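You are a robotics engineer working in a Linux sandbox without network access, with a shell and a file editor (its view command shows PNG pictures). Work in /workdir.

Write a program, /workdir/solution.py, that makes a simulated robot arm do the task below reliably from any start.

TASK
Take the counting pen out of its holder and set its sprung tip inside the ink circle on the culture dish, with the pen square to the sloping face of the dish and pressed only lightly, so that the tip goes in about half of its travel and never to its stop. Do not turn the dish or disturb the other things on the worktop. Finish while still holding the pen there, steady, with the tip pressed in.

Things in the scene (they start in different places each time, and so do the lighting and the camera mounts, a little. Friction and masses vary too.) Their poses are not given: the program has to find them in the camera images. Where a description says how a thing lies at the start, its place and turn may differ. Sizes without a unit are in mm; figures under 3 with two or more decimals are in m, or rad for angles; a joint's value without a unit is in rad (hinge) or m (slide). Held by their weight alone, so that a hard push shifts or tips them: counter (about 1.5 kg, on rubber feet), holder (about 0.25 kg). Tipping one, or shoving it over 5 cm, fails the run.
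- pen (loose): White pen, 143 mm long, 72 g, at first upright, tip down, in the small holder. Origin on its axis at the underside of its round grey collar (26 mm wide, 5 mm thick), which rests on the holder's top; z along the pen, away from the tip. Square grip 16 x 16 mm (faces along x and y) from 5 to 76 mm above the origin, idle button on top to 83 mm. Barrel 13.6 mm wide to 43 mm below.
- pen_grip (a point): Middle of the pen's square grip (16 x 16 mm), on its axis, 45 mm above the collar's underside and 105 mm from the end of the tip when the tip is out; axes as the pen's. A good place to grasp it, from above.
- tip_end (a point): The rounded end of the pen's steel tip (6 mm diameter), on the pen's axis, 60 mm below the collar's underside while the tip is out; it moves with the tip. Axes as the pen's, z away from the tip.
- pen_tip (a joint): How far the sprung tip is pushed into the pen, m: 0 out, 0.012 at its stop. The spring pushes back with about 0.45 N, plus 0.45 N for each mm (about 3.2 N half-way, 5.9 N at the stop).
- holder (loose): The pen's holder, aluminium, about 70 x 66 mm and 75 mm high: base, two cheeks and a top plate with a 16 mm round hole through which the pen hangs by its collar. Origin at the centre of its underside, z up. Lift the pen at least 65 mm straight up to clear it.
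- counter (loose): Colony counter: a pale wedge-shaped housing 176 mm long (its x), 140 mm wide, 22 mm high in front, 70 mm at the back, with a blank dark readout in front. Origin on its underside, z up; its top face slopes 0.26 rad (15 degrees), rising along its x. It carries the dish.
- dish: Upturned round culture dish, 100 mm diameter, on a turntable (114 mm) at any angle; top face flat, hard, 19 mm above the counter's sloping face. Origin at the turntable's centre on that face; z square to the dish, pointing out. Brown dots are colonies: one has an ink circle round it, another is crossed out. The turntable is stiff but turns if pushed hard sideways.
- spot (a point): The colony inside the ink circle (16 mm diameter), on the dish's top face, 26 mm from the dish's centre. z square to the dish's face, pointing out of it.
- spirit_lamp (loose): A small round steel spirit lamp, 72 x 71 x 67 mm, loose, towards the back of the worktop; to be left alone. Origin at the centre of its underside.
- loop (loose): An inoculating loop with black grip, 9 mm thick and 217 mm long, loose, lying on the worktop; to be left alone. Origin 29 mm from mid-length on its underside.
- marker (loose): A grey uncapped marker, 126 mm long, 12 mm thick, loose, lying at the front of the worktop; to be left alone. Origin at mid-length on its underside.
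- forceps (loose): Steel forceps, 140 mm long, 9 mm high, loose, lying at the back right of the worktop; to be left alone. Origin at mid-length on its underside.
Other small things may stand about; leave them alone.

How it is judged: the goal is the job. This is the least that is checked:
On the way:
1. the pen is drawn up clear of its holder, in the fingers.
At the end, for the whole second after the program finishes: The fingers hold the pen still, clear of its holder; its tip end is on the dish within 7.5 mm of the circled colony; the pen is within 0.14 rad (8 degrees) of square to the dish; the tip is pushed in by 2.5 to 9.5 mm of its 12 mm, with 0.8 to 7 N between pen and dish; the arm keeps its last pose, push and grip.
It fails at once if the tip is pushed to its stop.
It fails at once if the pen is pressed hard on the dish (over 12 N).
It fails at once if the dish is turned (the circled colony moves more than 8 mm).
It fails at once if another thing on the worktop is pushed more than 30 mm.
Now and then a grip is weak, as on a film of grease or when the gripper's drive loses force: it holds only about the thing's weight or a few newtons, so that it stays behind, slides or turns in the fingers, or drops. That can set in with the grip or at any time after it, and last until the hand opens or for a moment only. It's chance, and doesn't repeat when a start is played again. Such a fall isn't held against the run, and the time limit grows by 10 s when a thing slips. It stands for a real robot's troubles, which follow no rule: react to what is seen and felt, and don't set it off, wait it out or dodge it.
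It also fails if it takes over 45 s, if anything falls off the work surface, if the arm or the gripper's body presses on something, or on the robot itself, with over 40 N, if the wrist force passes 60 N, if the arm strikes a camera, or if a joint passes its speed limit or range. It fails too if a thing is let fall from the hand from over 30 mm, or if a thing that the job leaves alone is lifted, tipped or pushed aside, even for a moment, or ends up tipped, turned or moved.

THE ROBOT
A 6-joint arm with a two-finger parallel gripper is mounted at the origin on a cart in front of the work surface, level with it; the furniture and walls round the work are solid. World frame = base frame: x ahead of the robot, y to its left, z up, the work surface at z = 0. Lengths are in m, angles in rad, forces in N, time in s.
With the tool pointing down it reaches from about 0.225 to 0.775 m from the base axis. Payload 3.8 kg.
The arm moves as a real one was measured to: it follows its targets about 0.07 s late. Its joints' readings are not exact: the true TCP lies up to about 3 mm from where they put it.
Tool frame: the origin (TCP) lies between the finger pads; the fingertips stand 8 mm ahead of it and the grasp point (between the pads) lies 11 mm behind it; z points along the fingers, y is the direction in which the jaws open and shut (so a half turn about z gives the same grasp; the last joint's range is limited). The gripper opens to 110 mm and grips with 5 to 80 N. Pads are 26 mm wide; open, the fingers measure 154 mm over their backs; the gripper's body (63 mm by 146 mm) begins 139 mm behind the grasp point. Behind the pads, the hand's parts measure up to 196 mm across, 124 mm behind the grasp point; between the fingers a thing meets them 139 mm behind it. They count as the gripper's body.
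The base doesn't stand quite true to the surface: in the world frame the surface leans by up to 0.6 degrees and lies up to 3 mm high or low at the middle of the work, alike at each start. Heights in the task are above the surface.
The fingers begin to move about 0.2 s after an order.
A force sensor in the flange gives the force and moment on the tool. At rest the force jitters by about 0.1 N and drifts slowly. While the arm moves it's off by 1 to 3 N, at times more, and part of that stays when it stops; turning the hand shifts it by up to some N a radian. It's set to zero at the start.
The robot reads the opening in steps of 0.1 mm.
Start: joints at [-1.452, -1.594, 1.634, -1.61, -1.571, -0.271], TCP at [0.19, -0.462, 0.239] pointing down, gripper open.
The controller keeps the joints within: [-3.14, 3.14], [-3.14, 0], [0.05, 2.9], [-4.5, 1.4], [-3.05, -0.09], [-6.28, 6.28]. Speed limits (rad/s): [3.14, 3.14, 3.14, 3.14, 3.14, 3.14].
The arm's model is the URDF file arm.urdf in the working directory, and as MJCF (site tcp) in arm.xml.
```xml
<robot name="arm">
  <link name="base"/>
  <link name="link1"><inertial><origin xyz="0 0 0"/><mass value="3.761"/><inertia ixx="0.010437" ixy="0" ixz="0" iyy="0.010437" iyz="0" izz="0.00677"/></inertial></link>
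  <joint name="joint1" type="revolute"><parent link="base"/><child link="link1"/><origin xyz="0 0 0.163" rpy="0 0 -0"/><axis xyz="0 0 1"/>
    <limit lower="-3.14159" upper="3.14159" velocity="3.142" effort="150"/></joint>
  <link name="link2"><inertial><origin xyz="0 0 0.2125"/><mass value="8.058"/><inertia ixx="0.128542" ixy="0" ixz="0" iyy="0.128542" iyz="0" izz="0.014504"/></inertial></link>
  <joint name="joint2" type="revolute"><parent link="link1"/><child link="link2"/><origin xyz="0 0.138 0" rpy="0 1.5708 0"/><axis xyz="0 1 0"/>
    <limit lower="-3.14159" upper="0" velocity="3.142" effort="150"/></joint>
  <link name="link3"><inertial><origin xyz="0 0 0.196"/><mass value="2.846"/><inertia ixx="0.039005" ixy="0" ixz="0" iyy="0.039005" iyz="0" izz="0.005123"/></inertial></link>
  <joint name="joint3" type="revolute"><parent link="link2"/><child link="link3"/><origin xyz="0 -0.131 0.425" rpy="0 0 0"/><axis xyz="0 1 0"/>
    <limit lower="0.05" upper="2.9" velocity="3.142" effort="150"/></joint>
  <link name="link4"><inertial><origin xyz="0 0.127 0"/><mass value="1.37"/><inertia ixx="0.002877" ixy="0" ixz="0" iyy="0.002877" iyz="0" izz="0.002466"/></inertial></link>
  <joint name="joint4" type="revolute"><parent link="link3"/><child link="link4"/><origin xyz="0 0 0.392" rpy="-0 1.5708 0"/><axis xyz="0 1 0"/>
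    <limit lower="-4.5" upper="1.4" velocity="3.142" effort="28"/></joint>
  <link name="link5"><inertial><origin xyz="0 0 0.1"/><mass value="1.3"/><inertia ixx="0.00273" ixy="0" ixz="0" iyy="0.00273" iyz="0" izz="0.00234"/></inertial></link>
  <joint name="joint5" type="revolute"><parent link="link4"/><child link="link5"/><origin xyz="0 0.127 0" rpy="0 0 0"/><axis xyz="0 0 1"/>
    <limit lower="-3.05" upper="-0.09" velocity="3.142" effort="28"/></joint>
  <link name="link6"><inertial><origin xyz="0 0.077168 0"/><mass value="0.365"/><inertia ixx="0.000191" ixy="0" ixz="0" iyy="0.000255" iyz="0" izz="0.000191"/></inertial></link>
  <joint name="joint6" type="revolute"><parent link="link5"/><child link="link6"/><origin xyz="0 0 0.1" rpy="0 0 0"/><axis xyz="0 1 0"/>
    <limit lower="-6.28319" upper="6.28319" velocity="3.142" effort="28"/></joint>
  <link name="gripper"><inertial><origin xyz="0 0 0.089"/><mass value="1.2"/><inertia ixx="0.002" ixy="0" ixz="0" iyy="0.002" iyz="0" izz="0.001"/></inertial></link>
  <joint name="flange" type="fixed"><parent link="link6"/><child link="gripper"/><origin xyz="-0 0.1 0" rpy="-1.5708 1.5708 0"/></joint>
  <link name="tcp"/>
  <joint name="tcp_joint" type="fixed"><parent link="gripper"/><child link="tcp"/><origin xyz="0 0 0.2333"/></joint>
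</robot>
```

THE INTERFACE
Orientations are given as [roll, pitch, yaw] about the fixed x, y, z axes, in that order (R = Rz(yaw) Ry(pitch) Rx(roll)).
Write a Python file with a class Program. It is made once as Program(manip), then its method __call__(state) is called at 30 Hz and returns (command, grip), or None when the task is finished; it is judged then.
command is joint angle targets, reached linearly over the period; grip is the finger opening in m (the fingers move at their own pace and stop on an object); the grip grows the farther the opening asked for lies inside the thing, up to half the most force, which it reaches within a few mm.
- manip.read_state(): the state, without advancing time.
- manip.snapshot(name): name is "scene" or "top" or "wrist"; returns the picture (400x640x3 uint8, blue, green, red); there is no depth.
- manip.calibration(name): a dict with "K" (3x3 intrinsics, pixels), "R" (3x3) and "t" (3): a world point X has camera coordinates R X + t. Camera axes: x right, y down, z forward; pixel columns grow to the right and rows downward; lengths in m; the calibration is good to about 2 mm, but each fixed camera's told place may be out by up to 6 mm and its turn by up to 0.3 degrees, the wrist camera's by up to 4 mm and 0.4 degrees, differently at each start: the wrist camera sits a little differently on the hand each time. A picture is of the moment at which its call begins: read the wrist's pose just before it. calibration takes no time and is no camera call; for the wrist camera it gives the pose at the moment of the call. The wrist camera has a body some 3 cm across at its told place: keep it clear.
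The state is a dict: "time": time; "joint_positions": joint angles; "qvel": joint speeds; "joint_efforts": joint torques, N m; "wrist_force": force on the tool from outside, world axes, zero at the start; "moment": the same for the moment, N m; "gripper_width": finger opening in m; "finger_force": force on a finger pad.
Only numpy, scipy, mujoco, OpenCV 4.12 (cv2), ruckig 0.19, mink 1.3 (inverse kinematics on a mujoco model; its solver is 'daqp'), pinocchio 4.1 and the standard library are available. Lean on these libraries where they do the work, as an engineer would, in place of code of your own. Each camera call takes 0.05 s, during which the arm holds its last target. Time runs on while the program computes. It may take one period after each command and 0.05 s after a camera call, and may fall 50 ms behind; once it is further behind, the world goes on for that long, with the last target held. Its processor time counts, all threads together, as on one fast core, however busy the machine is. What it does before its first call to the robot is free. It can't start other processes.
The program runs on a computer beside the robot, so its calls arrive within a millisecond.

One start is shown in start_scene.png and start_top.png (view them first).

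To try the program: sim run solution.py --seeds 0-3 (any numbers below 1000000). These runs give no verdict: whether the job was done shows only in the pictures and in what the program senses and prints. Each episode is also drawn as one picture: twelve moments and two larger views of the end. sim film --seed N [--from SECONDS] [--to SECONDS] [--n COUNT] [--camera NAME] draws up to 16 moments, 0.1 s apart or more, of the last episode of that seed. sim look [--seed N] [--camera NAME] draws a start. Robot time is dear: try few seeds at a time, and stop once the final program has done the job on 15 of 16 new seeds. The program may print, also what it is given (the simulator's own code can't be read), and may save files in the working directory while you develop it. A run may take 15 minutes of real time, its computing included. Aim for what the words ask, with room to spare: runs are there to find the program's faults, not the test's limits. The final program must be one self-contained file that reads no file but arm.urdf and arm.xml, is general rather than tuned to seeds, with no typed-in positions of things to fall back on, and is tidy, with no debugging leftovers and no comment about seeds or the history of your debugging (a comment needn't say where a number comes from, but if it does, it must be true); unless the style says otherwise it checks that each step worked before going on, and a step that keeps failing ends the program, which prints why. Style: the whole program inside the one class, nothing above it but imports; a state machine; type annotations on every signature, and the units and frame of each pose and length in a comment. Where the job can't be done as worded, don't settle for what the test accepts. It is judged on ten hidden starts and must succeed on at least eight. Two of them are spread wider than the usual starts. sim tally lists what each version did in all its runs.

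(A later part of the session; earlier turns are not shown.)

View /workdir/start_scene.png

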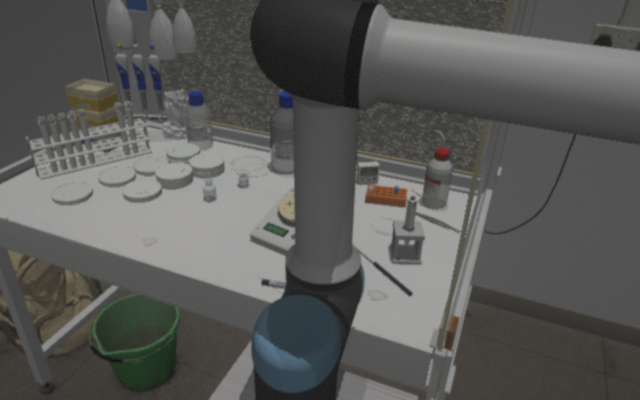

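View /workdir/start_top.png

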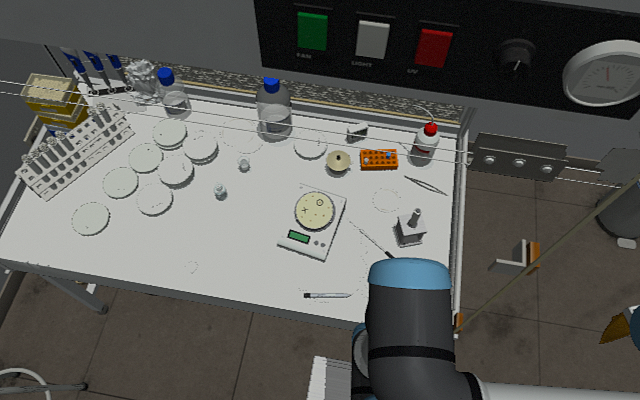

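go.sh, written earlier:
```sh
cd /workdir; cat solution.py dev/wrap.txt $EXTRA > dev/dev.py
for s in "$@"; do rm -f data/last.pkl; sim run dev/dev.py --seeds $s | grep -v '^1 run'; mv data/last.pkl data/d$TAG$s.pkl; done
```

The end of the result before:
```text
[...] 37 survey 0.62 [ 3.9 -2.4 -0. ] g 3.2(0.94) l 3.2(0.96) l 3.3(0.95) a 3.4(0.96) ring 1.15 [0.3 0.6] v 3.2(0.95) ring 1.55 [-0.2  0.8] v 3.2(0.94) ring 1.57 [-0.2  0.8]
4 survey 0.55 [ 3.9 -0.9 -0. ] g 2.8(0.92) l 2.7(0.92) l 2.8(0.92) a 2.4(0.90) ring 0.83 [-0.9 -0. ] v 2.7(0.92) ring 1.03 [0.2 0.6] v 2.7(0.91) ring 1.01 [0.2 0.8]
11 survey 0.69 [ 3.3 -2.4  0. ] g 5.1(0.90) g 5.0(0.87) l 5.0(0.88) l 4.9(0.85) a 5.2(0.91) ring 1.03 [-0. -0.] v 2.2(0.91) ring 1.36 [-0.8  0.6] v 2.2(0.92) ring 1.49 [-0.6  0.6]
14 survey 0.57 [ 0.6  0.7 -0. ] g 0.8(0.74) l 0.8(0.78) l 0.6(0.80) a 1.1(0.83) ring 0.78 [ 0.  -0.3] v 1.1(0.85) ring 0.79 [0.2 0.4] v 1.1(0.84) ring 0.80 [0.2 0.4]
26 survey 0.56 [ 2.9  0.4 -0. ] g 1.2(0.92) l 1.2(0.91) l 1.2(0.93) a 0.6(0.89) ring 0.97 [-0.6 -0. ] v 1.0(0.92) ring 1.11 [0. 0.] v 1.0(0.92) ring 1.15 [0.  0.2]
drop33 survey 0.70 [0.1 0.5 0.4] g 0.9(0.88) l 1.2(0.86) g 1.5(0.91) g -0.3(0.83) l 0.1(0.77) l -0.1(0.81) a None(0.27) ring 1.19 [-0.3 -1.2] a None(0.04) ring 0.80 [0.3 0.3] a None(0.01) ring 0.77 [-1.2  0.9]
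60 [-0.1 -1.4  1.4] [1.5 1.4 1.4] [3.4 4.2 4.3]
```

```bash
cd /workdir; sed -i 's/if scores.max() > 0.10 else None/if scores.max() > 0.25 else None/' solution.py
mk(){ cat > dev/inj.txt <<E

_Q=Program
class Program(_Q):
    t0=None; over=False
    def __call__(s,st):
        r=super().__call__(st)
        if r is None: return r
        if s.cur=='$1' and s.t0 is None: s.t0=st['time']+$2; print('   inject at',s.t0)
        if s.t0 and st['time']>s.t0 and r[1]>.02: s.over=True
        if s.t0 and not s.over and s.t0<st['time']<s.t0+$3: return r[0],$4
        return r
E
}
declare -f mk > dev/mk.sh
mk lift 1.2 99 0.0157; EXTRA=dev/inj.txt TAG=a bash dev/go.sh 35 | grep -v drawn
mk carry 0.8 99 0.0159; EXTRA=dev/inj.txt TAG=b bash dev/go.sh 10 | grep -v drawn
mk carry 0.8 0.09 0.0165; EXTRA=dev/inj.txt TAG=c bash dev/go.sh 2 | grep -v drawn
python dev/ev.py a35 b10 c2; python dev/ends.py a35 b10 c2
```

View /workdir/data/m.png

```text
seed 35: ran (31.87 s, 0.37 s of it while the program computed)
  peaks (forces smoothed over 0.04 s; joint_speed as a share of its limit): {'wrist_N': 3.01, 'joint_speed': 0.56}
  printed:
       locate_pen 8.8 fit [ 0.494  -0.1006  4.2412] 0.59
       grasp 11.0 fit [0.0013 0.0032 0.    ] 0.77
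       inject at 12.299999999999999
     13.1 s  grip: weak
       locate_pen 18.8 fit [ 0.4934 -0.0997  4.2804] 0.60
       grasp 21.1 fit [0.0009 0.0025 0.    ] 0.83
     30.4 s  tip 1.4 mm off the colony, lean 0.00 rad, push 3.7 N
     30.4 s  done
seed 10: ran (22.57 s, 0.33 s of it while the program computed)
  peaks (forces smoothed over 0.04 s; joint_speed as a share of its limit): {'wrist_N': 2.48, 'joint_speed': 0.56}
  printed:
       locate_pen 8.8 fit [ 0.524  -0.1035  3.3379] 0.65
       grasp 11.2 fit [0.0008 0.0035 0.    ] 0.73
       inject at 14.0667
     15.7 s  grip: weak
     20.6 s  grip: weak
     21.1 s  grip: weak
     21.1 s  tip 0.6 mm off the colony, lean 0.00 rad, push 3.4 N
     21.1 s  done
seed 2: ran (28.82 s, 0.3 s of it while the program computed)
  peaks (forces smoothed over 0.04 s; joint_speed as a share of its limit): {'wrist_N': 2.68, 'joint_speed': 0.74}
  printed:
       locate_pen 8.7 fit [0.6145 0.3344 3.1416] 0.65
       grasp 11.2 fit [0.0002 0.0032 0.    ] 0.87
     12.1 s  grip: weak
       locate_pen 15.1 fit [0.6148 0.3348 3.0827] 0.63
       grasp 17.7 fit [0.0006 0.0039 0.    ] 0.86
       inject at 20.5833
       verify 26.6 fit [ 0.0002  0.0053 -0.004 ] 0.79
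     26.6 s  grip: slipped
     27.3 s  tip 1.0 mm off the colony, lean 0.00 rad, push 2.9 N
     27.3 s  done
a35 2.82 survey 0.0N 110.0 | 7.20 locate_pen 0.0N 110.0 | 8.85 approach 0.0N 110.0 | 10.45 grasp 0.0N 45.0 | 10.75 grasp 40.0N 13.9 | 11.10 lift 40.0N 13.9 | 12.55 lift 12.9N 15.0 | 12.58 lift 7.3N 15.4 | 12.62 lift 4.8N 15.7 | 13.13 reseat 3.0N 15.8 | 16.60 release 3.0N 15.8 | 16.80 release 0.0N 20.5 | 17.90 locate_pen 0.0N 45.0 | 18.92 approach 0.0N 45.0 | 20.52 grasp 0.0N 45.0 | 20.82 grasp 40.0N 13.9 | 21.17 lift 40.0N 13.9 | 23.20 carry 40.0N 13.9 | 25.07 aim 40.0N 13.9 | 26.05 press 40.0N 13.9 | 29.68 verify 40.0N 13.9
b10 2.82 survey 0.0N 110.0 | 7.17 locate_pen 0.0N 110.0 | 8.85 approach 0.0N 110.0 | 10.58 grasp 0.0N 45.0 | 10.88 grasp 40.0N 13.9 | 11.23 lift 40.0N 13.9 | 13.27 carry 40.0N 13.9 | 14.33 carry 11.8N 15.0 | 14.37 carry 5.7N 15.5 | 14.40 carry 2.9N 15.8 | 15.57 aim 1.1N 15.9 | 16.52 press 1.1N 15.9 | 20.38 verify 1.0N 15.9
c2 2.82 survey 0.0N 110.0 | 7.13 locate_pen 0.0N 110.0 | 8.82 approach 0.0N 110.0 | 10.68 grasp 0.0N 45.0 | 10.98 grasp 40.0N 13.9 | 11.33 lift 40.0N 13.9 | 12.03 lift 16.4N 14.6 | 12.07 lift 7.8N 15.4 | 12.15 reseat 40.1N 13.5 | 12.65 release 40.0N 13.5 | 12.85 release 0.0N 18.4 | 13.95 locate_pen 0.0N 45.0 | 15.20 approach 0.0N 45.0 | 17.10 grasp 0.0N 45.0 | 17.40 grasp 40.0N 13.5 | 17.75 lift 40.0N 13.5 | 17.88 lift 16.5N 14.6 | 17.92 lift 7.6N 15.4 | 17.95 lift 6.2N 15.5 | 17.98 lift 40.0N 13.5 | 19.78 carry 40.0N 13.5 | 20.85 carry 10.2N 15.1 | 20.88 carry 1.6N 15.9 | 20.92 carry 40.1N 13.5 | 21.65 aim 40.0N 13.5 | 22.60 press 40.0N 13.5 | 25.87 verify 40.0N 13.5
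a35 weak [12.55 16.77] 126 3.0210338160395622
b10 weak [14.33 21.07] 200 1.0522397607564926
c2 weak [12.03 20.88] 7 7.821959853172302
```

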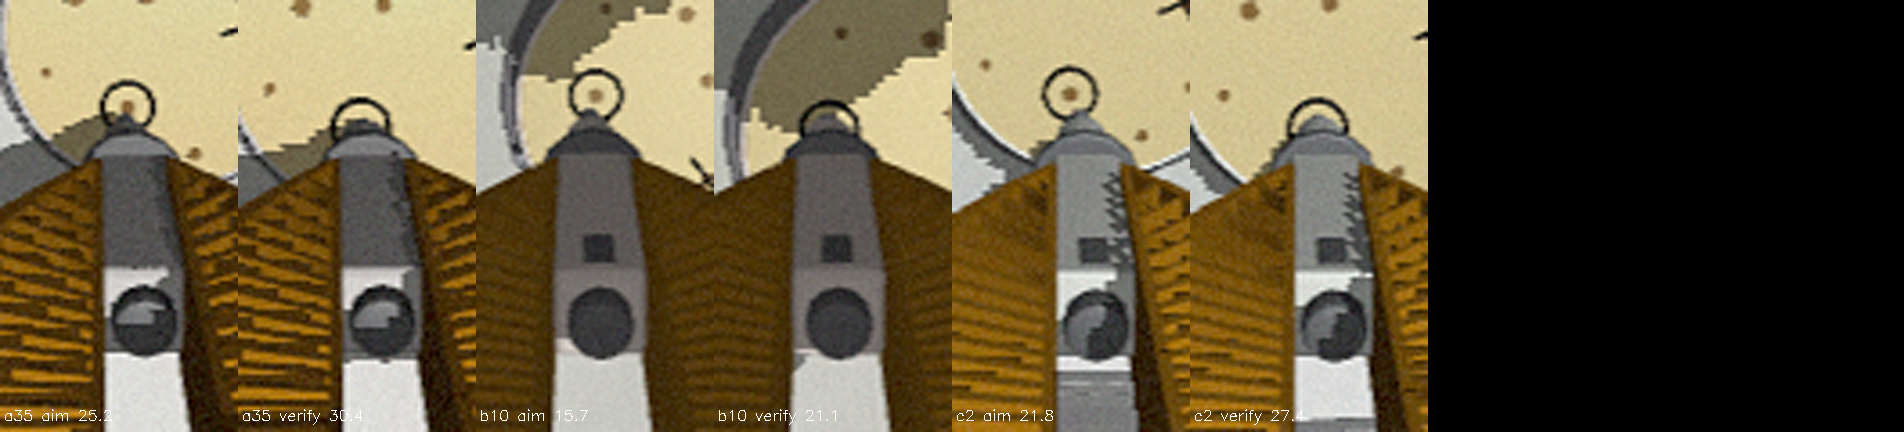

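```bash
cd /workdir; cat > dev/t6.py <<'E'
import sys,pickle,time,glob,numpy as np,cv2
sys.path.insert(0,'.')
from solution import Program
np.set_printoptions(precision=2,suppress=True,linewidth=200)
p=Program(None); FR=[]
for f in sys.argv[1:]:
    sh,lg,info=pickle.load(open(f'data/d{f}.pkl','rb'))
    for s in sh[:-3]:
        if (s['tag'].split()+[''])[0] in('lift','aim','verify') and s['w']>.008: FR.append((f+s['tag'],p.brightness(s['im']),s['c']['K']@np.linalg.inv(info['camera'])[:3]))
g=np.array([0,.01,0])+p.grid(np.arange(-2,3)*.001,np.arange(-15,10)*.0012,np.arange(-25,26)*.012).reshape(-1,3); H=p.held_poses(g)
def model(arc,n,pairs,m=.0014):
    a=np.pi+np.linspace(-arc,arc,n); P=dict(r=p.circle(.013,.0025,a),b=p.circle(.013+m,0,a),t=p.circle(.013-m,.005,a),i=p.circle(.0105,.005,a),B=p.circle(.016,0,a),s=p.circle(.007,.012,a))
    return np.concatenate([p.button_edges(.001,16),p.square_edges(1)]+[np.array([P[x],P[y]]) for x,y in pairs],1)
for arc,n,pairs in [(.6,5,['br','tr']),(.75,5,['br','tr']),(.75,5,['br','tr','Bs']),(.6,5,['br','tr','Bs']),(.75,5,['br','Bs']),(.75,5,['br','tr','Bi']),(.75,6,['br','br','tr','Bs'])]:
    e=model(arc,n,pairs); o=[]
    for nm,B,P in FR:
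        sc=p.edge_scores(B,P,H,e)-(g[:,0]/.007)**2; k=abs(g[:,2]-.01)<.035; far=abs(g[:,2]-.01)>.06
        o.append(sc[k].max()-sc[far].max())
    o=np.array(o); print(arc,n,pairs,np.sort(o)[:8],np.median(o).round(2))
E
python dev/t6.py 20 28 35 25 15 33 37 4 11 14 26 drop33 a35 b10 c2
```

```text
0.6 5 ['br', 'tr'] [-0.04 -0.03 -0.02 -0.02 -0.02 -0.01 -0.01 -0.01] 0.09
0.75 5 ['br', 'tr'] [-0.02 -0.02 -0.01 -0.01  0.04  0.04  0.04  0.04] 0.1
0.75 5 ['br', 'tr', 'Bs'] [-0.05 -0.04 -0.04 -0.03 -0.03 -0.02 -0.02 -0.02] 0.07
0.6 5 ['br', 'tr', 'Bs'] [-0.16 -0.14 -0.11 -0.1  -0.1  -0.09 -0.09 -0.08] 0.06
0.75 5 ['br', 'Bs'] [-0.1  -0.1  -0.07 -0.07 -0.06 -0.05 -0.04 -0.03] 0.04
0.75 5 ['br', 'tr', 'Bi'] [-0.07 -0.06 -0.05 -0.01 -0.01 -0.    0.04  0.04] 0.12
0.75 6 ['br', 'br', 'tr', 'Bs'] [-0.05 -0.04 -0.01 -0.01  0.    0.    0.    0.01] 0.13
```

```bash
cd /workdir; sed -i 's/self.collar_edges(0.0014, 0.6, 5)/self.collar_edges()/; s/0.06 \* np.tanh((guesses\[:, 2\] \/ 0.08)/0.07 * np.tanh((guesses[:, 2] \/ 0.06)/' solution.py
PYTHONPATH=dev python - <<'E'
from edlib import *
between('    def collar_edges(','    def flank_edges(','''    def collar_edges(self) -> np.ndarray:
        """The collar's dark rim against what lies beyond it and against its top."""
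        angles = np.pi + np.linspace(-0.75, 0.75, 5)
        rim = self.circle(self.COLLAR_RADIUS, self.COLLAR_TOP_Z / 2, angles)
        beyond = self.circle(self.COLLAR_RADIUS + 0.0014, 0.0, angles)
        top = self.circle(self.COLLAR_RADIUS - 0.0014, self.COLLAR_TOP_Z, angles)
        return np.array([np.r_[beyond, top], np.r_[rim, rim]])

''')
save()
E
source dev/mk.sh
mk carry 0.8 0.17 0.0165; EXTRA=dev/inj.txt TAG=d bash dev/go.sh 5 | grep -v drawn
mk press 0.3 99 0.01597; EXTRA=dev/inj.txt TAG=e bash dev/go.sh 6 | grep -v drawn
mk carry 1.5 99 0.015985; EXTRA=dev/inj.txt TAG=f bash dev/go.sh 7 | grep -v drawn
python dev/ev.py d5 e6 f7; python dev/ends.py d5 e6 f7
```

View /workdir/data/m.png

```text
seed 5: ran (20.41 s, 0.34 s of it while the program computed)
  peaks (forces smoothed over 0.04 s; joint_speed as a share of its limit): {'wrist_N': 2.91, 'joint_speed': 0.65}
  printed:
       locate_pen 8.7 fit [0.5738 0.3014 3.9074] 0.65
       grasp 10.9 fit [0.0009 0.0037 0.    ] 0.91
       inject at 13.841700000000001
       aim 14.8 fit [0.0002 0.02   0.046 ] 0.85
     14.8 s  grip: slipped
     18.9 s  tip 0.9 mm off the colony, lean 0.00 rad, push 3.9 N
     18.9 s  done
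seed 6: ran (24.54 s, 0.31 s of it while the program computed)
  peaks (forces smoothed over 0.04 s; joint_speed as a share of its limit): {'wrist_N': 2.64, 'joint_speed': 0.56}
  printed:
       locate_pen 8.6 fit [0.6061 0.0681 4.1233] 0.64
       grasp 10.9 fit [0.0009 0.0018 0.    ] 0.86
       inject at 16.0917
       verify 22.5 fit [-0.0008 -0.0205 -0.004 ] 0.81
     22.5 s  grip: slipped
     23.0 s  grip: weak
     23.0 s  tip 2.0 mm off the colony, lean 0.00 rad, push 2.8 N
     23.0 s  done
seed 7: ran (22.88 s, 0.35 s of it while the program computed)
  peaks (forces smoothed over 0.04 s; joint_speed as a share of its limit): {'wrist_N': 2.49, 'joint_speed': 0.56}
  printed:
       locate_pen 8.8 fit [ 0.5884 -0.027   3.4754] 0.79
       grasp 11.1 fit [0.0013 0.0047 0.    ] 0.74
       inject at 14.6833
     15.2 s  grip: weak
       verify 18.6 fit [0.     0.0096 0.018 ] 0.78
     18.6 s  grip: slipped
     19.1 s  grip: weak
     19.1 s  tip 1.0 mm off the colony, lean 0.02 rad, push 2.1 N
       verify 20.9 fit [0.0004 0.0005 0.018 ] 0.77
     20.9 s  grip: slipped
     21.4 s  grip: weak
     21.4 s  tip 1.2 mm off the colony, lean 0.02 rad, push 2.5 N
     21.4 s  done
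d5 2.82 survey 0.0N 110.0 | 7.17 locate_pen 0.0N 110.0 | 8.76 approach 0.0N 110.0 | 10.36 grasp 0.0N 45.0 | 10.66 grasp 40.0N 13.9 | 11.01 lift 40.0N 13.9 | 13.04 carry 40.0N 13.9 | 14.11 carry 8.4N 15.4 | 14.14 carry 1.5N 15.9 | 14.18 carry 0.4N 16.2 | 14.28 carry 40.0N 13.8 | 14.64 aim 40.0N 13.8 | 15.56 press 40.0N 13.8 | 18.23 verify 40.0N 13.8
e6 2.82 survey 0.0N 110.0 | 7.14 locate_pen 0.0N 110.0 | 8.69 approach 0.0N 110.0 | 10.29 grasp 0.0N 45.0 | 10.59 grasp 40.0N 13.9 | 10.94 lift 40.0N 13.9 | 12.97 carry 40.0N 13.9 | 14.84 aim 40.0N 13.9 | 15.79 press 40.0N 13.9 | 16.36 press 11.5N 15.1 | 16.39 press 5.1N 15.7 | 16.43 press 2.3N 15.8 | 16.49 press 0.7N 15.9 | 22.16 press 1.0N 15.9 | 22.36 verify 1.3N 15.9
f7 2.82 survey 0.0N 110.0 | 7.18 locate_pen 0.0N 110.0 | 8.83 approach 0.0N 110.0 | 10.50 grasp 0.0N 45.0 | 10.80 grasp 40.0N 13.9 | 11.15 lift 40.0N 13.9 | 13.18 carry 40.0N 13.9 | 14.95 carry 11.4N 15.1 | 14.98 carry 5.0N 15.7 | 15.02 aim 2.2N 15.8 | 15.05 aim 1.0N 15.9 | 15.97 press 0.4N 15.9 | 18.40 verify 0.5N 15.9 | 19.17 press_on 0.5N 15.9 | 20.70 verify 0.6N 15.9
d5 weak [14.11 14.24] 5 0.35426168236881495
e6 weak [16.36 23.04] 200 0.5830300552770495
f7 weak [14.95 21.38] 188 0.5161667265929282
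```

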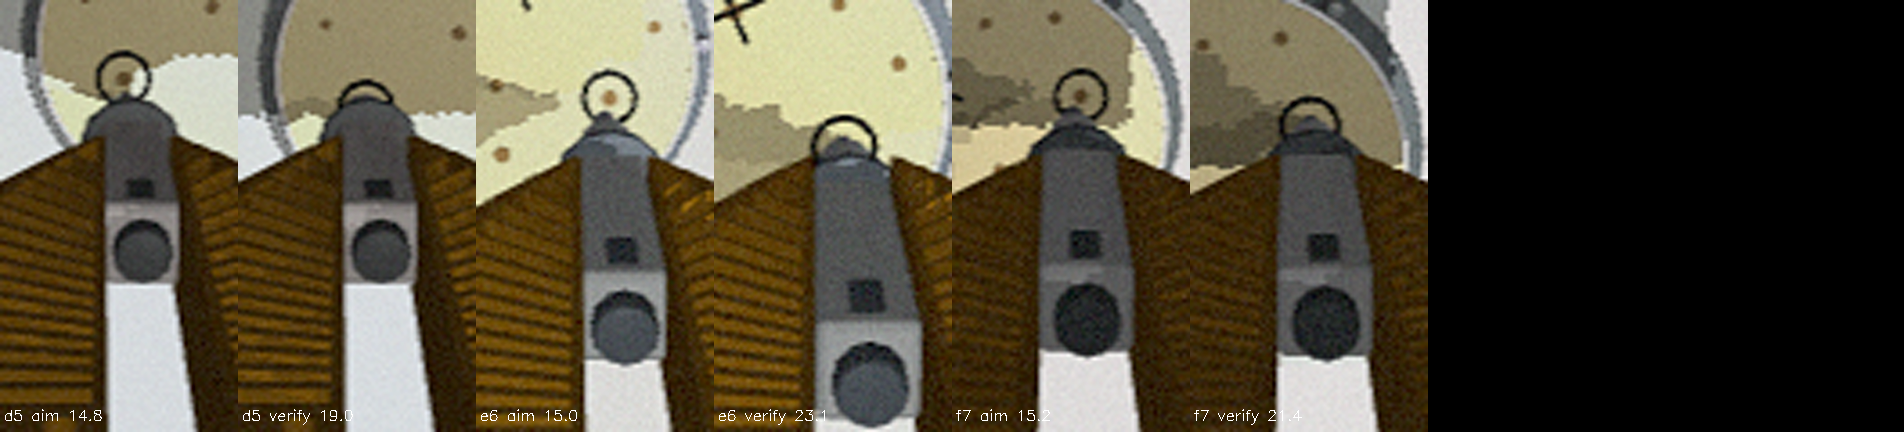

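```bash
cd /workdir; PYTHONPATH=dev python - <<'E'
from edlib import *
rep('''"""Takes the counting pen from its holder and holds its tip on the circled colony."""
''','')
between('    """State machine: each','    Steps =','''    """Takes the counting pen from its holder and holds its tip on the circled colony.

    A state machine: each state is a generator that yields once per control period and returns the
    next state, or None when the job is done.

        calibrate > enter > survey > locate_pen > approach > grasp > lift > carry > aim > press > verify
        bad grip at the holder:  reseat > release > locate_pen
        bad result at the dish:  press_on > verify, or back_off > aim

    Units are m, rad, N and s throughout. Poses are 4x4 matrices; poses and places are in the world
    frame unless a comment names another. The pen frame has its origin under the collar and z away
    from the tip. "Gaps" at the dish are measured along its normal, from its face to the tip.
    """

''')
rep('''    MAX_TRIES = 5  # entries into any one state
''','''    MAX_TRIES = 5  # entries into any one state
    FIRM_FORCE = 34.0  # N on a pad; a sound grip gives 40
    CRASH_FORCE = 30.0  # N at the wrist
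''')
rep('"finger_force"] > 34.0','"finger_force"] > self.FIRM_FORCE')
rep('''            self.joints = self.solve_joints(self.pose(rotation, start[:3, 3] + fraction * shift))
            yield
''','''            self.joints = self.solve_joints(self.pose(rotation, start[:3, 3] + fraction * shift))
            yield
            if np.linalg.norm(self.state["wrist_force"]) > self.CRASH_FORCE:
                raise RuntimeError("the hand has run into something")
''')
rep("readouts.append((misfit, points.mean(axis=0), axes[:, 0]))","readouts.append((misfit, points.mean(axis=0), axes[:, 0] * np.sign(axes[0, 0])))")
rep("sorted(readouts, key=lambda readout: readout[0])","sorted(readouts, key=itemgetter(0))")
rep("sorted((across, -across), key=lambda axis: -axis[0])","(across, -across)")
rep("from typing import Any","from operator import itemgetter\nfrom typing import Any")
rep("        total = cv2.GaussianBlur(total, (3, 3), 0)\n","        total = cv2.GaussianBlur(total, (3, 3), 0)\n        total[np.linalg.norm(grid[..., :2], axis=-1) > self.REACH] = -1.0\n")
rep("# x and y ranges of the worktop within reach\n","# x and y ranges of the worktop that are searched\n    REACH = 0.80  # from the base's axis\n")
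rep('''    READOUT_SIZE = np.array([0.018, 0.054])
    DISH_CENTRE = np.array([0.078, -0.018, 0.070])''','''    READOUT_SIZE = np.array([0.018, 0.054])  # its green window
    DISH_CENTRE = np.array([0.078, -0.018, 0.070])  # middle of the dish's top face''')
rep("INSIDE_JOINT1 = -0.3","INSIDE_JOINT1 = -0.3  # rad; the folded arm then faces the worktop")
rep('''    LOOK_HEIGHT = 0.195
    CARRY_HEIGHT = 0.210''','''    LOOK_HEIGHT = 0.195  # the fingertips clear the standing pen
    CARRY_HEIGHT = 0.210  # the held pen's tip clears the holder and the dish''')
rep("force < self.press_force - 1.0 and","force < self.press_force - 0.9 and")
rep('''            if free > 0 and len(readings) >= 2 * window:
                self.force_zero = np.mean(readings[:-window][:round(free / step)])
            if len(readings) >= (2 * window if free > 0 else window):
                if np.mean(readings[-window:]) - self.force_zero + lead >= force:
                    return True
''','''            if len(readings) < (2 * window if free > 0 else window):
                continue
            if free > 0:
                self.force_zero = np.mean(readings[:-window][:round(free / step)])
            if np.mean(readings[-window:]) - self.force_zero + lead >= force:
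                return True
''')
rep('''        else:
            grip, self.held, self.button = "slipped", held, self.button if button is None else button
''','''        else:
            grip, self.held = "slipped", held
            if button is not None:
                self.button = button
''')
rep('''    def hand_down(self, place: np.ndarray, yaw: float) -> np.ndarray:
''','''    def hand_down(self, place: np.ndarray, yaw: float) -> np.ndarray:
        """Tool pose pointing straight down at a place (m, world), its x axis at yaw (rad)."""
''')
rep('''    def at_height(self, pose: np.ndarray, height: float) -> np.ndarray:
''','''    def at_height(self, pose: np.ndarray, height: float) -> np.ndarray:
        """The same world pose at another height (m)."""
''')
rep('''    def tool_pose(self, joints: np.ndarray) -> np.ndarray:
''','''    def tool_pose(self, joints: np.ndarray) -> np.ndarray:
        """World pose of the TCP for joint angles (rad)."""
''')
rep('''    def move_joints(self, goal: np.ndarray) -> Steps:
''','''    def move_joints(self, goal: np.ndarray) -> Steps:
        """Moves in a straight line in joint space (rad, rad/s, rad/s^2)."""
''')
rep('''points: np.ndarray) -> np.ndarray:
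        image = points''','''points: np.ndarray) -> np.ndarray:
        """Pixels (column, row) of points (m) given in the projection's frame."""
        image = points''')
rep('''angles: np.ndarray) -> np.ndarray:
        return np.c_''','''angles: np.ndarray) -> np.ndarray:
        """Points (m) round the z axis of the caller's frame."""
        return np.c_''')
rep("# rows of x, y, yaw","# rows of x, y (m, world) and yaw")
rep('''        def mount(error: np.ndarray) -> np.ndarray:
''','''        def mount(error: np.ndarray) -> np.ndarray:  # shift (m) and turn (rad) in the told camera's frame
''')
rep('''            return np.r_[miss.ravel() / 0.7''','''            return np.r_[miss.ravel() / 0.7''')
rep('''        def residuals(error: np.ndarray) -> np.ndarray:
''','''        def residuals(error: np.ndarray) -> np.ndarray:  # each over its likely size: pixels, m, rad
''')
rep('''        edges = np.concatenate([self.button_edges(0.0010, 16), self.square_edges(1), self.collar_edges()], axis=1)''','''        edges = np.concatenate([self.button_edges(0.0010, 16), self.square_edges(1), self.collar_edges()], axis=1)''')
rep('''        def score(guesses: np.ndarray) -> np.ndarray:
''','''        def score(guesses: np.ndarray) -> np.ndarray:  # rows as for held_poses
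''')
rep('''        return np.concatenate([cv2.remap(image, pixels[i:i + 30000], None, cv2.INTER_LINEAR, borderMode=cv2.BORDER_REPLICATE)
                               for i in range(0, len(pixels), 30000)])''','''        chunks = np.array_split(pixels, len(pixels) // 30000 + 1)  # remap takes fewer than 2^15 rows
        return np.concatenate([cv2.remap(image, chunk, None, cv2.INTER_LINEAR, borderMode=cv2.BORDER_REPLICATE)
                               for chunk in chunks])''')
save()
E
awk 'length>120{print FILENAME":"FNR": "length}' solution.py; cat solution.py
```

```text
solution.py:280: 124
solution.py:411: 122
solution.py:520: 126
from collections.abc import Callable, Generator
from operator import itemgetter
from typing import Any

import cv2
import mink
import mujoco
import numpy as np
import ruckig
from scipy.optimize import least_squares
from scipy.spatial.transform import Rotation


class Program:
    """Takes the counting pen from its holder and holds its tip on the circled colony.

    A state machine: each state is a generator that yields once per control period and returns the
    next state, or None when the job is done.

        calibrate > enter > survey > locate_pen > approach > grasp > lift > carry > aim > press > verify
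        bad grip at the holder:  reseat > release > locate_pen
        bad result at the dish:  press_on > verify, or back_off > aim

    Units are m, rad, N and s throughout. Poses are 4x4 matrices; poses and places are in the world
    frame unless a comment names another. The pen frame has its origin under the collar and z away
    from the tip. "Gaps" at the dish are measured along its normal, from its face to the tip.
    """

    Steps = Generator[None, None, Any]
    View = tuple[np.ndarray, np.ndarray]  # picture, and its 3x4 projection from world to pixels

    PERIOD = 1 / 30  # s
    ARM_LAG = 0.07  # s
    MAX_TRIES = 5  # entries into any one state
    FIRM_FORCE = 34.0  # N on a pad; a sound grip gives 40
    CRASH_FORCE = 30.0  # N at the wrist

    # Hand; lengths in m, tool frame.
    FINGERTIP_Z = 0.008
    PAD_HALF_WIDTH = 0.013
    GRASP_Z = -0.011
    WIDE_OPEN = 0.110
    PEN_OPEN = 0.045
    HELD_WIDTH = 0.0145  # opening read with the pads pressed flat on the pen's grip

    # Pen; lengths in m, pen frame.
    TIP_Z = -0.060
    COLLAR_TOP_Z = 0.005
    GRIP_Z = 0.045
    SQUARE_TOP_Z = 0.076
    BUTTON_TOP_Z = 0.083
    COLLAR_RADIUS = 0.013
    SQUARE_HALF = 0.008
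    BUTTON_RADIUS = 0.005
    SPRING_RATE = 450.0  # N/m
    HALF_WAY_FORCE = 3.15  # N, with the tip half-way in
    HOLDER_HEIGHT = 0.075  # m above the worktop

    # Counter; lengths in m, in a level frame on the worktop under the readout, x uphill.
    SLOPE = 0.26  # rad
    READOUT_HEIGHT = 0.032
    READOUT_SIZE = np.array([0.018, 0.054])  # its green window
    DISH_CENTRE = np.array([0.078, -0.018, 0.070])  # middle of the dish's top face
    SPOT_RADIUS = 0.026  # from the dish's centre
    RING_RADIUS = 0.0075  # middle of the ink line

    # Motion; TCP places in m and yaws of the tool's x axis in rad, world frame.
    SEARCH_AREA = ((0.28, 0.72), (-0.16, 0.58))  # x and y ranges of the worktop that are searched
    REACH = 0.80  # from the base's axis
    TUCKED = np.array([0.10, -0.137, 0.28])  # close enough to the base to swing past the hood's post
    TUCKED_YAW = 2.2
    INSIDE_JOINT1 = -0.3  # rad; the folded arm then faces the worktop
    SURVEY_PLACES = np.array([[0.25, 0.19, 0.33], [0.34, 0.29, 0.33], [0.34, 0.09, 0.33]])
    SURVEY_PITCH = -0.40  # rad about world y, so that the camera looks ahead
    LOOK_YAW = 1.25 * np.pi
    LOOK_HEIGHT = 0.195  # the fingertips clear the standing pen
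    CARRY_HEIGHT = 0.210  # the held pen's tip clears the holder and the dish
    AIM_GAP = 0.030  # m from tip to dish along the dish's normal
    PRESS_GAP = 0.018  # m, likewise
    PRESS_TRAVEL = 0.060  # m past the touch; a slipping pen slides up until its collar meets the fingertips
    PRESS_SPEED = 0.007  # m/s

    def __init__(self, manip: Any) -> None:
        self.manip = manip
        self.arm = mink.Configuration(mujoco.MjModel.from_xml_path("arm.xml"))
        self.tcp_task = mink.FrameTask("tcp", "site", position_cost=1.0, orientation_cost=0.3)
        self.limits = [mink.ConfigurationLimit(self.arm.model)]
        self.state: dict[str, Any] = {}
        self.joints = np.zeros(6)  # commanded, rad
        self.opening = self.WIDE_OPEN  # commanded, m
        self.intrinsics = np.eye(3)  # wrist camera, pixels
        self.camera = np.eye(4)  # wrist camera in the tool frame
        self.candidates: list[np.ndarray] = []  # likely places of the pen's origin, best first; m, world
        self.seat = np.eye(4)  # pen in its holder
        self.held = np.eye(4)  # pen in the tool frame
        self.button: float | None = None  # m, as find_button gave it when self.held was measured
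        self.dish = np.eye(4)  # centre of the dish's face, x uphill, z out of the face
        self.spot = np.zeros(3)  # circled colony; m, world
        self.force_zero = 0.0  # N along the dish's normal with the tip free
        self.press_force = self.HALF_WAY_FORCE  # N above force_zero
        self.machine = self.run_machine()

    def __call__(self, state: dict[str, Any]) -> tuple[np.ndarray, float] | None:
        self.state = state
        try:
            next(self.machine)
        except StopIteration:
            return None
        return self.joints, self.opening

    def run_machine(self) -> Steps:
        self.joints = np.array(self.state["joint_positions"])
        entries: dict[str, int] = {}
        current = self.calibrate
        try:
            while current is not None:
                name = current.__name__
                entries[name] = entries.get(name, 0) + 1
                if entries[name] > self.MAX_TRIES:
                    raise RuntimeError(f"step '{name}' keeps failing")
                current = yield from current()
        except RuntimeError as error:
            self.report(f"giving up: {error}")

    def report(self, message: str) -> None:
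        print(f"{self.state['time']:5.1f} s  {message}")

    # ------------------------------------------------------------------ states

    def calibrate(self) -> Steps:
        """Corrects the wrist camera's told mount by the fingertips it sees."""
        tool = self.tool_pose(self.manip.read_state()["joint_positions"])
        told = self.manip.calibration("wrist")
        self.intrinsics = np.array(told["K"])
        self.camera = np.linalg.inv(self.pose(told["R"], told["t"]) @ tool)
        camera = self.fit_camera(self.manip.snapshot("wrist"))
        yield
        if camera is None:
            self.report("fingertips not seen where they should be")
            return self.calibrate
        self.camera = camera
        return self.enter

    def enter(self) -> Steps:
        """Folds the arm and swings it round the hood's corner post."""
        tucked = self.solve_joints(self.hand_down(self.TUCKED, self.TUCKED_YAW))
        yield from self.move_joints(tucked)
        yield from self.move_joints(np.r_[self.INSIDE_JOINT1, tucked[1:]])
        return self.survey

    def survey(self) -> Steps:
        """Finds the dish, the circled colony and likely places of the pen from several viewpoints."""
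        self.opening = self.WIDE_OPEN
        pitch = Rotation.from_euler("y", self.SURVEY_PITCH).as_matrix()
        views = []
        for place in self.SURVEY_PLACES:
            goal = self.pose(pitch @ self.hand_down(place, np.pi)[:3, :3], place)
            yield from self.move_joints(self.solve_joints(goal))
            views.append((yield from self.look()))
        found = self.find_dish(views)
        self.candidates = self.find_pen_candidates(views)
        if found is None:
            self.report("dish with a circled colony not found")
            return self.survey
        self.dish, self.spot = found
        return self.locate_pen

    def locate_pen(self) -> Steps:
        """Measures the pen's place and turn with the camera straight above it."""
        while self.candidates:
            place = self.candidates.pop(0)
            for _ in range(3):
                goal = self.hand_down(np.r_[place[:2], self.LOOK_HEIGHT], self.LOOK_YAW)
                goal[:2, 3] -= (goal[:3, :3] @ self.camera[:3, 3])[:2]
                yield from self.move_line(goal)
                seat = self.fit_standing_pen((yield from self.look()), place)
                if seat is None:
                    break
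                if np.linalg.norm(seat[:3, 3] - place) < 0.008:
                    self.seat = seat
                    return self.approach
                place = seat[:3, 3]
        self.report("pen not found in its holder")
        return self.survey

    def approach(self) -> Steps:
        """Brings the fingers round the pen's square grip, from above."""
        self.opening = self.PEN_OPEN
        self.held = self.held_poses(np.zeros((1, 3)))[0]
        yield from self.move_line(self.at_height(self.over_seat(0.0), self.LOOK_HEIGHT))
        yield from self.move_line(self.over_seat(0.0), speed=0.15)
        return self.grasp

    def grasp(self) -> Steps:
        """Closes the fingers and checks that they have the pen, flat between the pads and at full force."""
        self.opening = 0.0
        yield from self.wait(0.4)
        picture, _ = yield from self.look()
        held, self.button = self.fit_held_pen(picture, upright=True), self.find_button(picture)
        if held is None or self.button is None or abs(self.state["gripper_width"] - self.HELD_WIDTH) > 0.002:
            self.report("the fingers have not got the pen")
            return self.release
        if not self.grip_firm():
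            self.report("the grip is weak; gripping again")
            self.opening = self.PEN_OPEN
            yield from self.wait(0.5)
            return self.grasp
        self.held = held
        return self.lift

    def lift(self) -> Steps:
        """Draws the pen straight up, checking the grip while the holder still guides it and once it is clear."""
        start = self.tool_pose(self.joints)
        for height in (start[2, 3] + 0.020, self.CARRY_HEIGHT):
            yield from self.move_line(self.at_height(start, height), speed=0.15, acceleration=0.5)
            picture, _ = yield from self.look()
            grip = self.check_grip(picture)
            if grip == "empty":
                return self.release
            if grip != "firm":
                return self.reseat
        return self.carry

    def reseat(self) -> Steps:
        """Lowers a badly held pen back into its holder, feeling for the hole if the tip is out of it."""
        if self.tip_place()[2] > self.HOLDER_HEIGHT:
            yield from self.move_line(self.over_seat(0.015 - self.TIP_Z), speed=0.1, acceleration=0.4)
            if (yield from self.creep(np.array([0.0, 0.0, 1.0]), travel=0.030, speed=0.015, free=0.010, force=3.0)):
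                self.report("the tip missed the holder's hole; going on with this grip")
                yield from self.move_line(self.over_seat(0.040 - self.TIP_Z), speed=0.1, acceleration=0.4)
                return self.carry
        yield from self.move_line(self.over_seat(0.006), speed=0.08, acceleration=0.4)
        return self.release

    def release(self) -> Steps:
        """Opens the hand over the holder and rises clear of the pen, to look at it afresh."""
        if self.button is not None:  # the pen was seen between the fingers, so this is the right place
            self.candidates.insert(0, self.seat[:3, 3])
        self.opening = self.PEN_OPEN
        yield from self.wait(0.5)
        yield from self.move_line(self.at_height(self.tool_pose(self.joints), self.CARRY_HEIGHT))
        return self.locate_pen

    def carry(self) -> Steps:
        """Brings the pen over the colony, square to the dish."""
        yield from self.move_line(self.over_spot(self.AIM_GAP), acceleration=0.6)
        return self.aim

    def aim(self) -> Steps:
        """Measures the pen and the colony in one picture and lines the tip up just above the dish."""
        view = yield from self.look()
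        grip = self.check_grip(view[0])
        if grip == "empty":
            raise RuntimeError("the pen was dropped")
        spot = self.find_ring(view, self.dish, self.spot, reach=0.015, hidden=0.4)
        if spot is not None:
            self.spot = spot
        elif grip == "firm":
            self.report("ink circle not seen")
            return self.back_off
        # A pen that is sliding out is not raised again: the dish is about to bear it.
        gap = self.PRESS_GAP if grip == "firm" else np.clip(self.tip_gap(), 0.0, self.PRESS_GAP)
        yield from self.move_line(self.over_spot(gap), speed=0.08, acceleration=0.4)
        yield from self.wait(0.2)
        return self.press

    def press(self) -> Steps:
        """Creeps along the dish's normal until the spring pushes back with its half-way force."""
        gap = self.tip_gap()
        # With the tip at the dish already, the sensor's zero takes in some of the push.
        self.press_force = self.HALF_WAY_FORCE - (1.0 if gap < 0.008 else 0.0)
        if (yield from self.creep(self.dish[:3, 2], gap + self.PRESS_TRAVEL, self.PRESS_SPEED,
                                  free=max(0.7 * gap, 0.003), force=self.press_force)):
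            return self.verify
        self.report("the tip did not meet the dish")
        return self.back_off

    def press_on(self) -> Steps:
        """Makes up the push that was lost when the pen slid up in the fingers."""
        if (yield from self.creep(self.dish[:3, 2], self.PRESS_TRAVEL, self.PRESS_SPEED, free=0.0, force=self.press_force)):
            return self.verify
        return self.back_off

    def verify(self) -> Steps:
        """Checks at rest that the pen is held still in the circle, square to the dish and pressed in."""
        normal = self.dish[:3, 2]
        picture, _ = yield from self.look()
        first = self.check_grip(picture)
        forces = []
        for _ in range(8):
            yield
            forces.append(self.state["wrist_force"] @ normal - self.force_zero)
        view = yield from self.look()
        grip = self.check_grip(view[0])
        if grip == "empty":
            raise RuntimeError("the pen was dropped")
        if grip == "slipped":
            return self.verify
        spot = self.find_ring(view, self.dish, self.spot, reach=0.010, hidden=0.6)
        miss = np.inf if spot is None else np.linalg.norm(np.cross(self.tip_place() - spot, normal))
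        lean = np.linalg.norm(np.cross((self.tool_pose(self.joints) @ self.held)[:3, 2], normal))
        force = np.mean(forces)
        self.report(f"tip {miss * 1000:.1f} mm off the colony, lean {lean:.2f} rad, push {force:.1f} N")
        if miss > 0.005 or lean > 0.10:
            return self.back_off
        if force < self.press_force - 0.9 and (first, grip) != ("firm", "firm"):
            return self.press_on
        if abs(force - self.press_force) > 1.4:
            return self.back_off
        self.report("done")
        return None

    def back_off(self) -> Steps:
        """Draws the pen away from the dish to aim again."""
        goal = self.tool_pose(self.joints)
        goal[:3, 3] += self.AIM_GAP * self.dish[:3, 2]
        yield from self.move_line(goal, speed=0.1, acceleration=0.3)
        return self.aim

    # ------------------------------------------------------------------ sensing

    def look(self) -> Steps:
< truncated lines 326-424 >
...s; a cross or a shadow's edge is not.
        darkness = np.sort(np.minimum(inside, outside) - ink, axis=1)
        scores = darkness[:, round(hidden * len(spokes)):-3].mean(axis=1)
        return centres[np.argmax(scores)] if scores.max() > 0.25 else None

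    def find_pen_candidates(self, views: list[View]) -> list[np.ndarray]:
        """Places of the pen's origin (m, world) where all views show something like a standing pen."""
        (x0, x1), (y0, y1) = self.SEARCH_AREA
        grid = self.grid(np.arange(x0, x1, 0.002), np.arange(y0, y1, 0.002), [self.HOLDER_HEIGHT])[:, :, 0]
        places = grid.reshape(-1, 3)
        edges = np.concatenate([self.button_edges(0.0018, 12), self.flank_edges()], axis=1)
        total = np.zeros(grid.shape[:2], np.float32)
        for picture, projection in views:
            away = places - np.linalg.solve(projection[:, :3], -projection[:, 3])
            turns = Rotation.from_euler("z", np.arctan2(away[:, 1], away[:, 0])[:, None]).as_matrix()
            scores = self.edge_scores(self.brightness(picture), projection, self.pose(turns, places), edges)
            total += cv2.dilate(scores.reshape(total.shape), np.ones((3, 3), np.uint8))
        total = cv2.GaussianBlur(total, (3, 3), 0)
        total[np.linalg.norm(grid[..., :2], axis=-1) > self.REACH] = -1.0
        candidates = []
        for _ in range(4):
            row, column = np.unravel_index(np.argmax(total), total.shape)
            candidates.append(grid[row, column])
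            cv2.circle(total, (int(column), int(row)), 10, -1.0, cv2.FILLED)
        return candidates

    def fit_standing_pen(self, view: View, near: np.ndarray) -> np.ndarray | None:
        """Pose of the upright pen seen from above near a place (m, world), turned about like the hand."""
        picture, projection = view
        brightness = self.brightness(picture)
        edges = np.concatenate([self.button_edges(0.0012, 16), self.square_edges(4)], axis=1)

        def score(guesses: np.ndarray) -> np.ndarray:  # rows of x, y (m, world) and yaw
            turns = Rotation.from_euler("z", guesses[:, 2:]).as_matrix()
            places = np.c_[guesses[:, :2], np.full(len(guesses), self.HOLDER_HEIGHT)]
            return self.edge_scores(brightness, projection, self.pose(turns, places), edges)

        best, value = self.search(score, np.r_[near[:2], self.LOOK_YAW], [0.014, 0.014, np.pi / 4], [14, 14, 5])
        if value < 0.38:
            return None
        return self.pose(Rotation.from_euler("z", best[2]).as_matrix(), np.r_[best[:2], self.HOLDER_HEIGHT])

    def find_button(self, picture: np.ndarray) -> float | None:
        """Slide (m) at which the held pen's button appears; any slide or turn in the fingers changes it."""
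        slides = np.arange(-0.025, 0.050, 0.0002)
        edges = np.concatenate([self.button_edges(0.0010, 16), self.square_edges(1)], axis=1)
        scores = self.edge_scores(self.brightness(picture), self.intrinsics @ np.linalg.inv(self.camera)[:3],
                                  self.held_poses(np.outer(slides, [0, 1, 0])), edges)
        return float(np.median(slides[scores > 0.9 * scores.max()])) if scores.max() > 0.45 else None

    def fit_held_pen(self, picture: np.ndarray, upright: bool) -> np.ndarray | None:
        """Pose of the pen in the tool frame; upright if its holder keeps it from tilting."""
        brightness = self.brightness(picture)
        projection = self.intrinsics @ np.linalg.inv(self.camera)[:3]
        edges = np.concatenate([self.button_edges(0.0010, 16), self.square_edges(1), self.collar_edges()], axis=1)

        def score(guesses: np.ndarray) -> np.ndarray:  # rows as for held_poses
            # A shift or a tilt can look much like a slide, and gravity makes the slide far likelier.
            unlikely = (guesses[:, 0] / 0.007) ** 2 + 0.07 * np.tanh((guesses[:, 2] / 0.06) ** 2)
            return self.edge_scores(brightness, projection, self.held_poses(guesses), edges) - unlikely

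        best, value = self.search(score, np.array([0, 0.010, 0]), [0.003, 0.035, 0 if upright else 0.4], [2, 25, 25])
        return self.held_poses(best[None])[0] if value > 0.35 else None

    def held_poses(self, slips: np.ndarray) -> np.ndarray:
        """Pen poses in the tool frame for rows of shift along x (m), slide towards the tip (m) and tilt about y."""
        turns = Rotation.from_euler("y", slips[:, 2:]).as_matrix() @ np.diag([1.0, -1.0, -1.0])
        pivots = np.outer(slips[:, 0], [1, 0, 0]) + [0, 0, self.GRASP_Z]
        return self.pose(turns, pivots - turns[:, :, 2] * (self.GRIP_Z + slips[:, 1:2]))

    # The pen's edges are 2 x n x 3 arrays (m, pen frame; the camera is on the -x side): points on the
    # pale side of each edge and points on its dark side, margin (m) away from it.

    def button_edges(self, margin: float, count: int) -> np.ndarray:
        angles = np.linspace(0, 2 * np.pi, count, endpoint=False) + np.pi / count
        heights = np.where(np.cos(angles) < 0, self.SQUARE_TOP_Z, self.BUTTON_TOP_Z)
        return np.array([self.circle(self.BUTTON_RADIUS + way * margin, heights, angles) for way in (1, -1)])

    def collar_edges(self) -> np.ndarray:
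        """The collar's dark rim against what lies beyond it and against its top."""
        angles = np.pi + np.linspace(-0.75, 0.75, 5)
        rim = self.circle(self.COLLAR_RADIUS, self.COLLAR_TOP_Z / 2, angles)
        beyond = self.circle(self.COLLAR_RADIUS + 0.0014, 0.0, angles)
        top = self.circle(self.COLLAR_RADIUS - 0.0014, self.COLLAR_TOP_Z, angles)
        return np.array([np.r_[beyond, top], np.r_[rim, rim]])

    def flank_edges(self) -> np.ndarray:
        """Coarse edges of the shaded grip and collar, which hold at any turn of the pen."""
        sides = [[[0, side * y, z] for z in np.linspace(0.020, 0.065, 3) for side in (1, -1)] for y in (0.0135, 0.006)]
        brow = [[[x, y, z] for y in (-0.004, 0, 0.004)] for x, z in ((-0.0065, self.SQUARE_TOP_Z), (-0.009, 0.068))]
        collar = [self.circle(radius, 0.002, np.pi + np.linspace(-1.7, 1.7, 7)) for radius in (0.017, 0.0115)]
        return np.concatenate([sides, brow, collar], axis=1)

    def square_edges(self, sides: int) -> np.ndarray:
        face = np.array([[[-self.SQUARE_HALF + way * 0.001, y, self.SQUARE_TOP_Z]
                          for y in np.linspace(-0.006, 0.006, 6)] for way in (1, -1)])
        return np.concatenate([face @ Rotation.from_euler("z", side * np.pi / 2).as_matrix()
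                               for side in range(sides)], axis=1)

    def edge_scores(self, brightness: np.ndarray, projection: np.ndarray, poses: np.ndarray, edges: np.ndarray) -> np.ndarray:
        """Mean contrast (-1 to 1) across the edges for each pen pose, given in the projection's frame."""
        points = np.c_[edges.reshape(-1, 3), np.ones(edges[..., 0].size)].astype(np.float32)
        image = ((projection @ poses).reshape(-1, 4).astype(np.float32) @ points.T).reshape(len(poses), 3, -1)
        values = self.sample(brightness, np.stack([image[:, 0] / image[:, 2], image[:, 1] / image[:, 2]], axis=-1))
        pale, dark = np.split(values, 2, axis=1)
        return np.tanh((pale - dark) / 0.4).mean(axis=1)

    def search(self, score: Callable[[np.ndarray], np.ndarray], centre: np.ndarray, spans: list[float],
               counts: list[int]) -> tuple[np.ndarray, float]:
        """Maximises score over centre +- spans on a grid of counts steps each way, then on finer grids."""
        steps = np.divide(spans, counts)
        for _ in range(4):
            guesses = centre + self.grid(*(np.arange(-count, count + 1) for count in counts)).reshape(-1, 3) * steps
            scores = score(guesses)
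            centre, steps, counts = guesses[np.argmax(scores)], steps / 2, [4, 4, 4]
        return centre, float(scores.max())

    @staticmethod
    def brightness(picture: np.ndarray) -> np.ndarray:
        """Log of the grey level, whose contrasts hardly depend on the light."""
        return np.log(picture.astype(np.float32).mean(axis=2) + 8)

    @staticmethod
    def sample(image: np.ndarray, pixels: np.ndarray) -> np.ndarray:
        """Interpolates an image at a 2-D array of (column, row) pairs."""
        pixels = pixels.astype(np.float32, copy=False)
        chunks = np.array_split(pixels, len(pixels) // 30000 + 1)  # remap takes fewer than 2^15 rows
        return np.concatenate([cv2.remap(image, chunk, None, cv2.INTER_LINEAR, borderMode=cv2.BORDER_REPLICATE)
                               for chunk in chunks])

    @staticmethod
    def project(projection: np.ndarray, points: np.ndarray) -> np.ndarray:
        """Pixels (column, row) of points (m) given in the projection's frame."""
        image = points @ projection[:, :3].T + projection[:, 3]
        return image[..., :2] / image[..., 2:]

    @staticmethod
    def grid(*axes: Any) -> np.ndarray:
        return np.stack(np.meshgrid(*axes, indexing="ij"), axis=-1)

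    @staticmethod
    def circle(radius: float, height: float | np.ndarray, angles: np.ndarray) -> np.ndarray:
        """Points (m) round the z axis of the caller's frame."""
        return np.c_[radius * np.cos(angles), radius * np.sin(angles), np.broadcast_to(height, angles.shape)]

    # ------------------------------------------------------------------ motion

    @staticmethod
    def pose(rotation: np.ndarray, place: Any) -> np.ndarray:
        """Pose, or stack of poses, from rotation matrices and places."""
        matrix = np.zeros(np.shape(rotation)[:-2] + (4, 4))
        matrix[..., :3, :3], matrix[..., :3, 3], matrix[..., 3, 3] = rotation, place, 1.0
        return matrix

    def hand_down(self, place: np.ndarray, yaw: float) -> np.ndarray:
        """Tool pose pointing straight down at a place (m, world), its x axis at yaw (rad)."""
        return self.pose(Rotation.from_euler("xyz", [np.pi, 0, yaw]).as_matrix(), place)

    def at_height(self, pose: np.ndarray, height: float) -> np.ndarray:
        """The same world pose at another height (m)."""
        return self.pose(pose[:3, :3], np.r_[pose[:2, 3], height])

    def over_spot(self, gap: float) -> np.ndarray:
        """Tool pose with the pen square to the dish and its tip gap (m) above the colony.

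        The jaws close along the slope, so that the pen's weight does not try to turn it in them.
        """
        turn = self.dish[:3, :3] @ Rotation.from_euler("z", -np.pi / 2).as_matrix()
        return self.pose(turn, self.spot + (gap - self.TIP_Z) * self.dish[:3, 2]) @ np.linalg.inv(self.held)

    def over_seat(self, gap: float) -> np.ndarray:
        """Tool pose with the pen upright and its collar gap (m) above its place in the holder."""
        return self.at_height(self.seat, self.seat[2, 3] + gap) @ np.linalg.inv(self.held)

    def tool_pose(self, joints: np.ndarray) -> np.ndarray:
        """World pose of the TCP for joint angles (rad)."""
        self.arm.update(np.array(joints))
        return self.arm.get_transform_frame_to_world("tcp", "site").as_matrix()

    def solve_joints(self, goal: np.ndarray) -> np.ndarray:
        """Joint angles for a tool pose, reached continuously from the commanded ones."""
        self.arm.update(self.joints)
        self.tcp_task.set_target(mink.SE3.from_matrix(goal))
        for _ in range(60):
            change = mink.solve_ik(self.arm, [self.tcp_task], 1.0, "daqp", damping=1e-6, limits=self.limits)
            self.arm.integrate_inplace(change, 0.3 / max(0.3, np.abs(change).max()))
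            if np.linalg.norm(self.tcp_task.compute_error(self.arm)) < 2e-5:
                return self.arm.q.copy()
        raise RuntimeError(f"{goal[:3, 3].round(3)} is out of reach")

    def profile(self, length: float, speed: float, acceleration: float) -> list[float]:
        """Fractions of a jerk-limited rest-to-rest move, one for each control period."""
        if length < 1e-5:
            return [1.0]
        request, path = ruckig.InputParameter(1), ruckig.Trajectory(1)
        request.current_position, request.target_position = [0.0], [length]
        request.max_velocity, request.max_acceleration, request.max_jerk = [speed], [acceleration], [8 * acceleration]
        ruckig.Ruckig(1).calculate(request, path)
        times = np.linspace(0, path.duration, int(path.duration / self.PERIOD) + 2)[1:]
        return [path.at_time(time)[0][0] / length for time in times]

    def move_joints(self, goal: np.ndarray) -> Steps:
        """Moves in a straight line in joint space (rad, rad/s, rad/s^2)."""
        start = self.joints
        for fraction in self.profile(np.abs(goal - start).max(), speed=1.8, acceleration=3.5):
            self.joints = start + fraction * (goal - start)
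            yield

    def move_line(self, goal: np.ndarray, speed: float = 0.35, acceleration: float = 0.9) -> Steps:
        """Moves the TCP in a straight line; speed in m/s, acceleration in m/s^2, a radian counting as 0.2 m."""
        start = self.tool_pose(self.joints)
        shift = goal[:3, 3] - start[:3, 3]
        turn = Rotation.from_matrix(goal[:3, :3] @ start[:3, :3].T).as_rotvec()
        for fraction in self.profile(max(np.linalg.norm(shift), 0.2 * np.linalg.norm(turn)), speed, acceleration):
            rotation = Rotation.from_rotvec(fraction * turn).as_matrix() @ start[:3, :3]
            self.joints = self.solve_joints(self.pose(rotation, start[:3, 3] + fraction * shift))
            yield
            if np.linalg.norm(self.state["wrist_force"]) > self.CRASH_FORCE:
                raise RuntimeError("the hand has run into something")

    def creep(self, normal: np.ndarray, travel: float, speed: float, free: float, force: float) -> Steps:
        """Moves against normal at speed (m/s) until the sprung tip bears force (N); False if travel (m) runs out.

        The sensor's offset differs between rest and motion, so it is zeroed over the first free m of the move;
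        with no free stretch the last zero stands.
        """
        goal = self.tool_pose(self.joints)
        step = speed * self.PERIOD
        window = round(0.003 / step)  # readings averaged
        # The spring's force grows by this much between the window's middle and the arm's coming to rest.
        lead = self.SPRING_RATE * (window * step / 2 + speed * self.ARM_LAG)
        readings = []
        for _ in range(round(travel / step)):
            goal[:3, 3] -= step * normal
            self.joints = self.solve_joints(goal)
            yield
            readings.append(self.state["wrist_force"] @ normal)
            if len(readings) < (2 * window if free > 0 else window):
                continue
            if free > 0:
                self.force_zero = np.mean(readings[:-window][:round(free / step)])
            if np.mean(readings[-window:]) - self.force_zero + lead >= force:
                return True
        return False

    def wait(self, seconds: float) -> Steps:
        for _ in range(round(seconds / self.PERIOD)):
            yield
```

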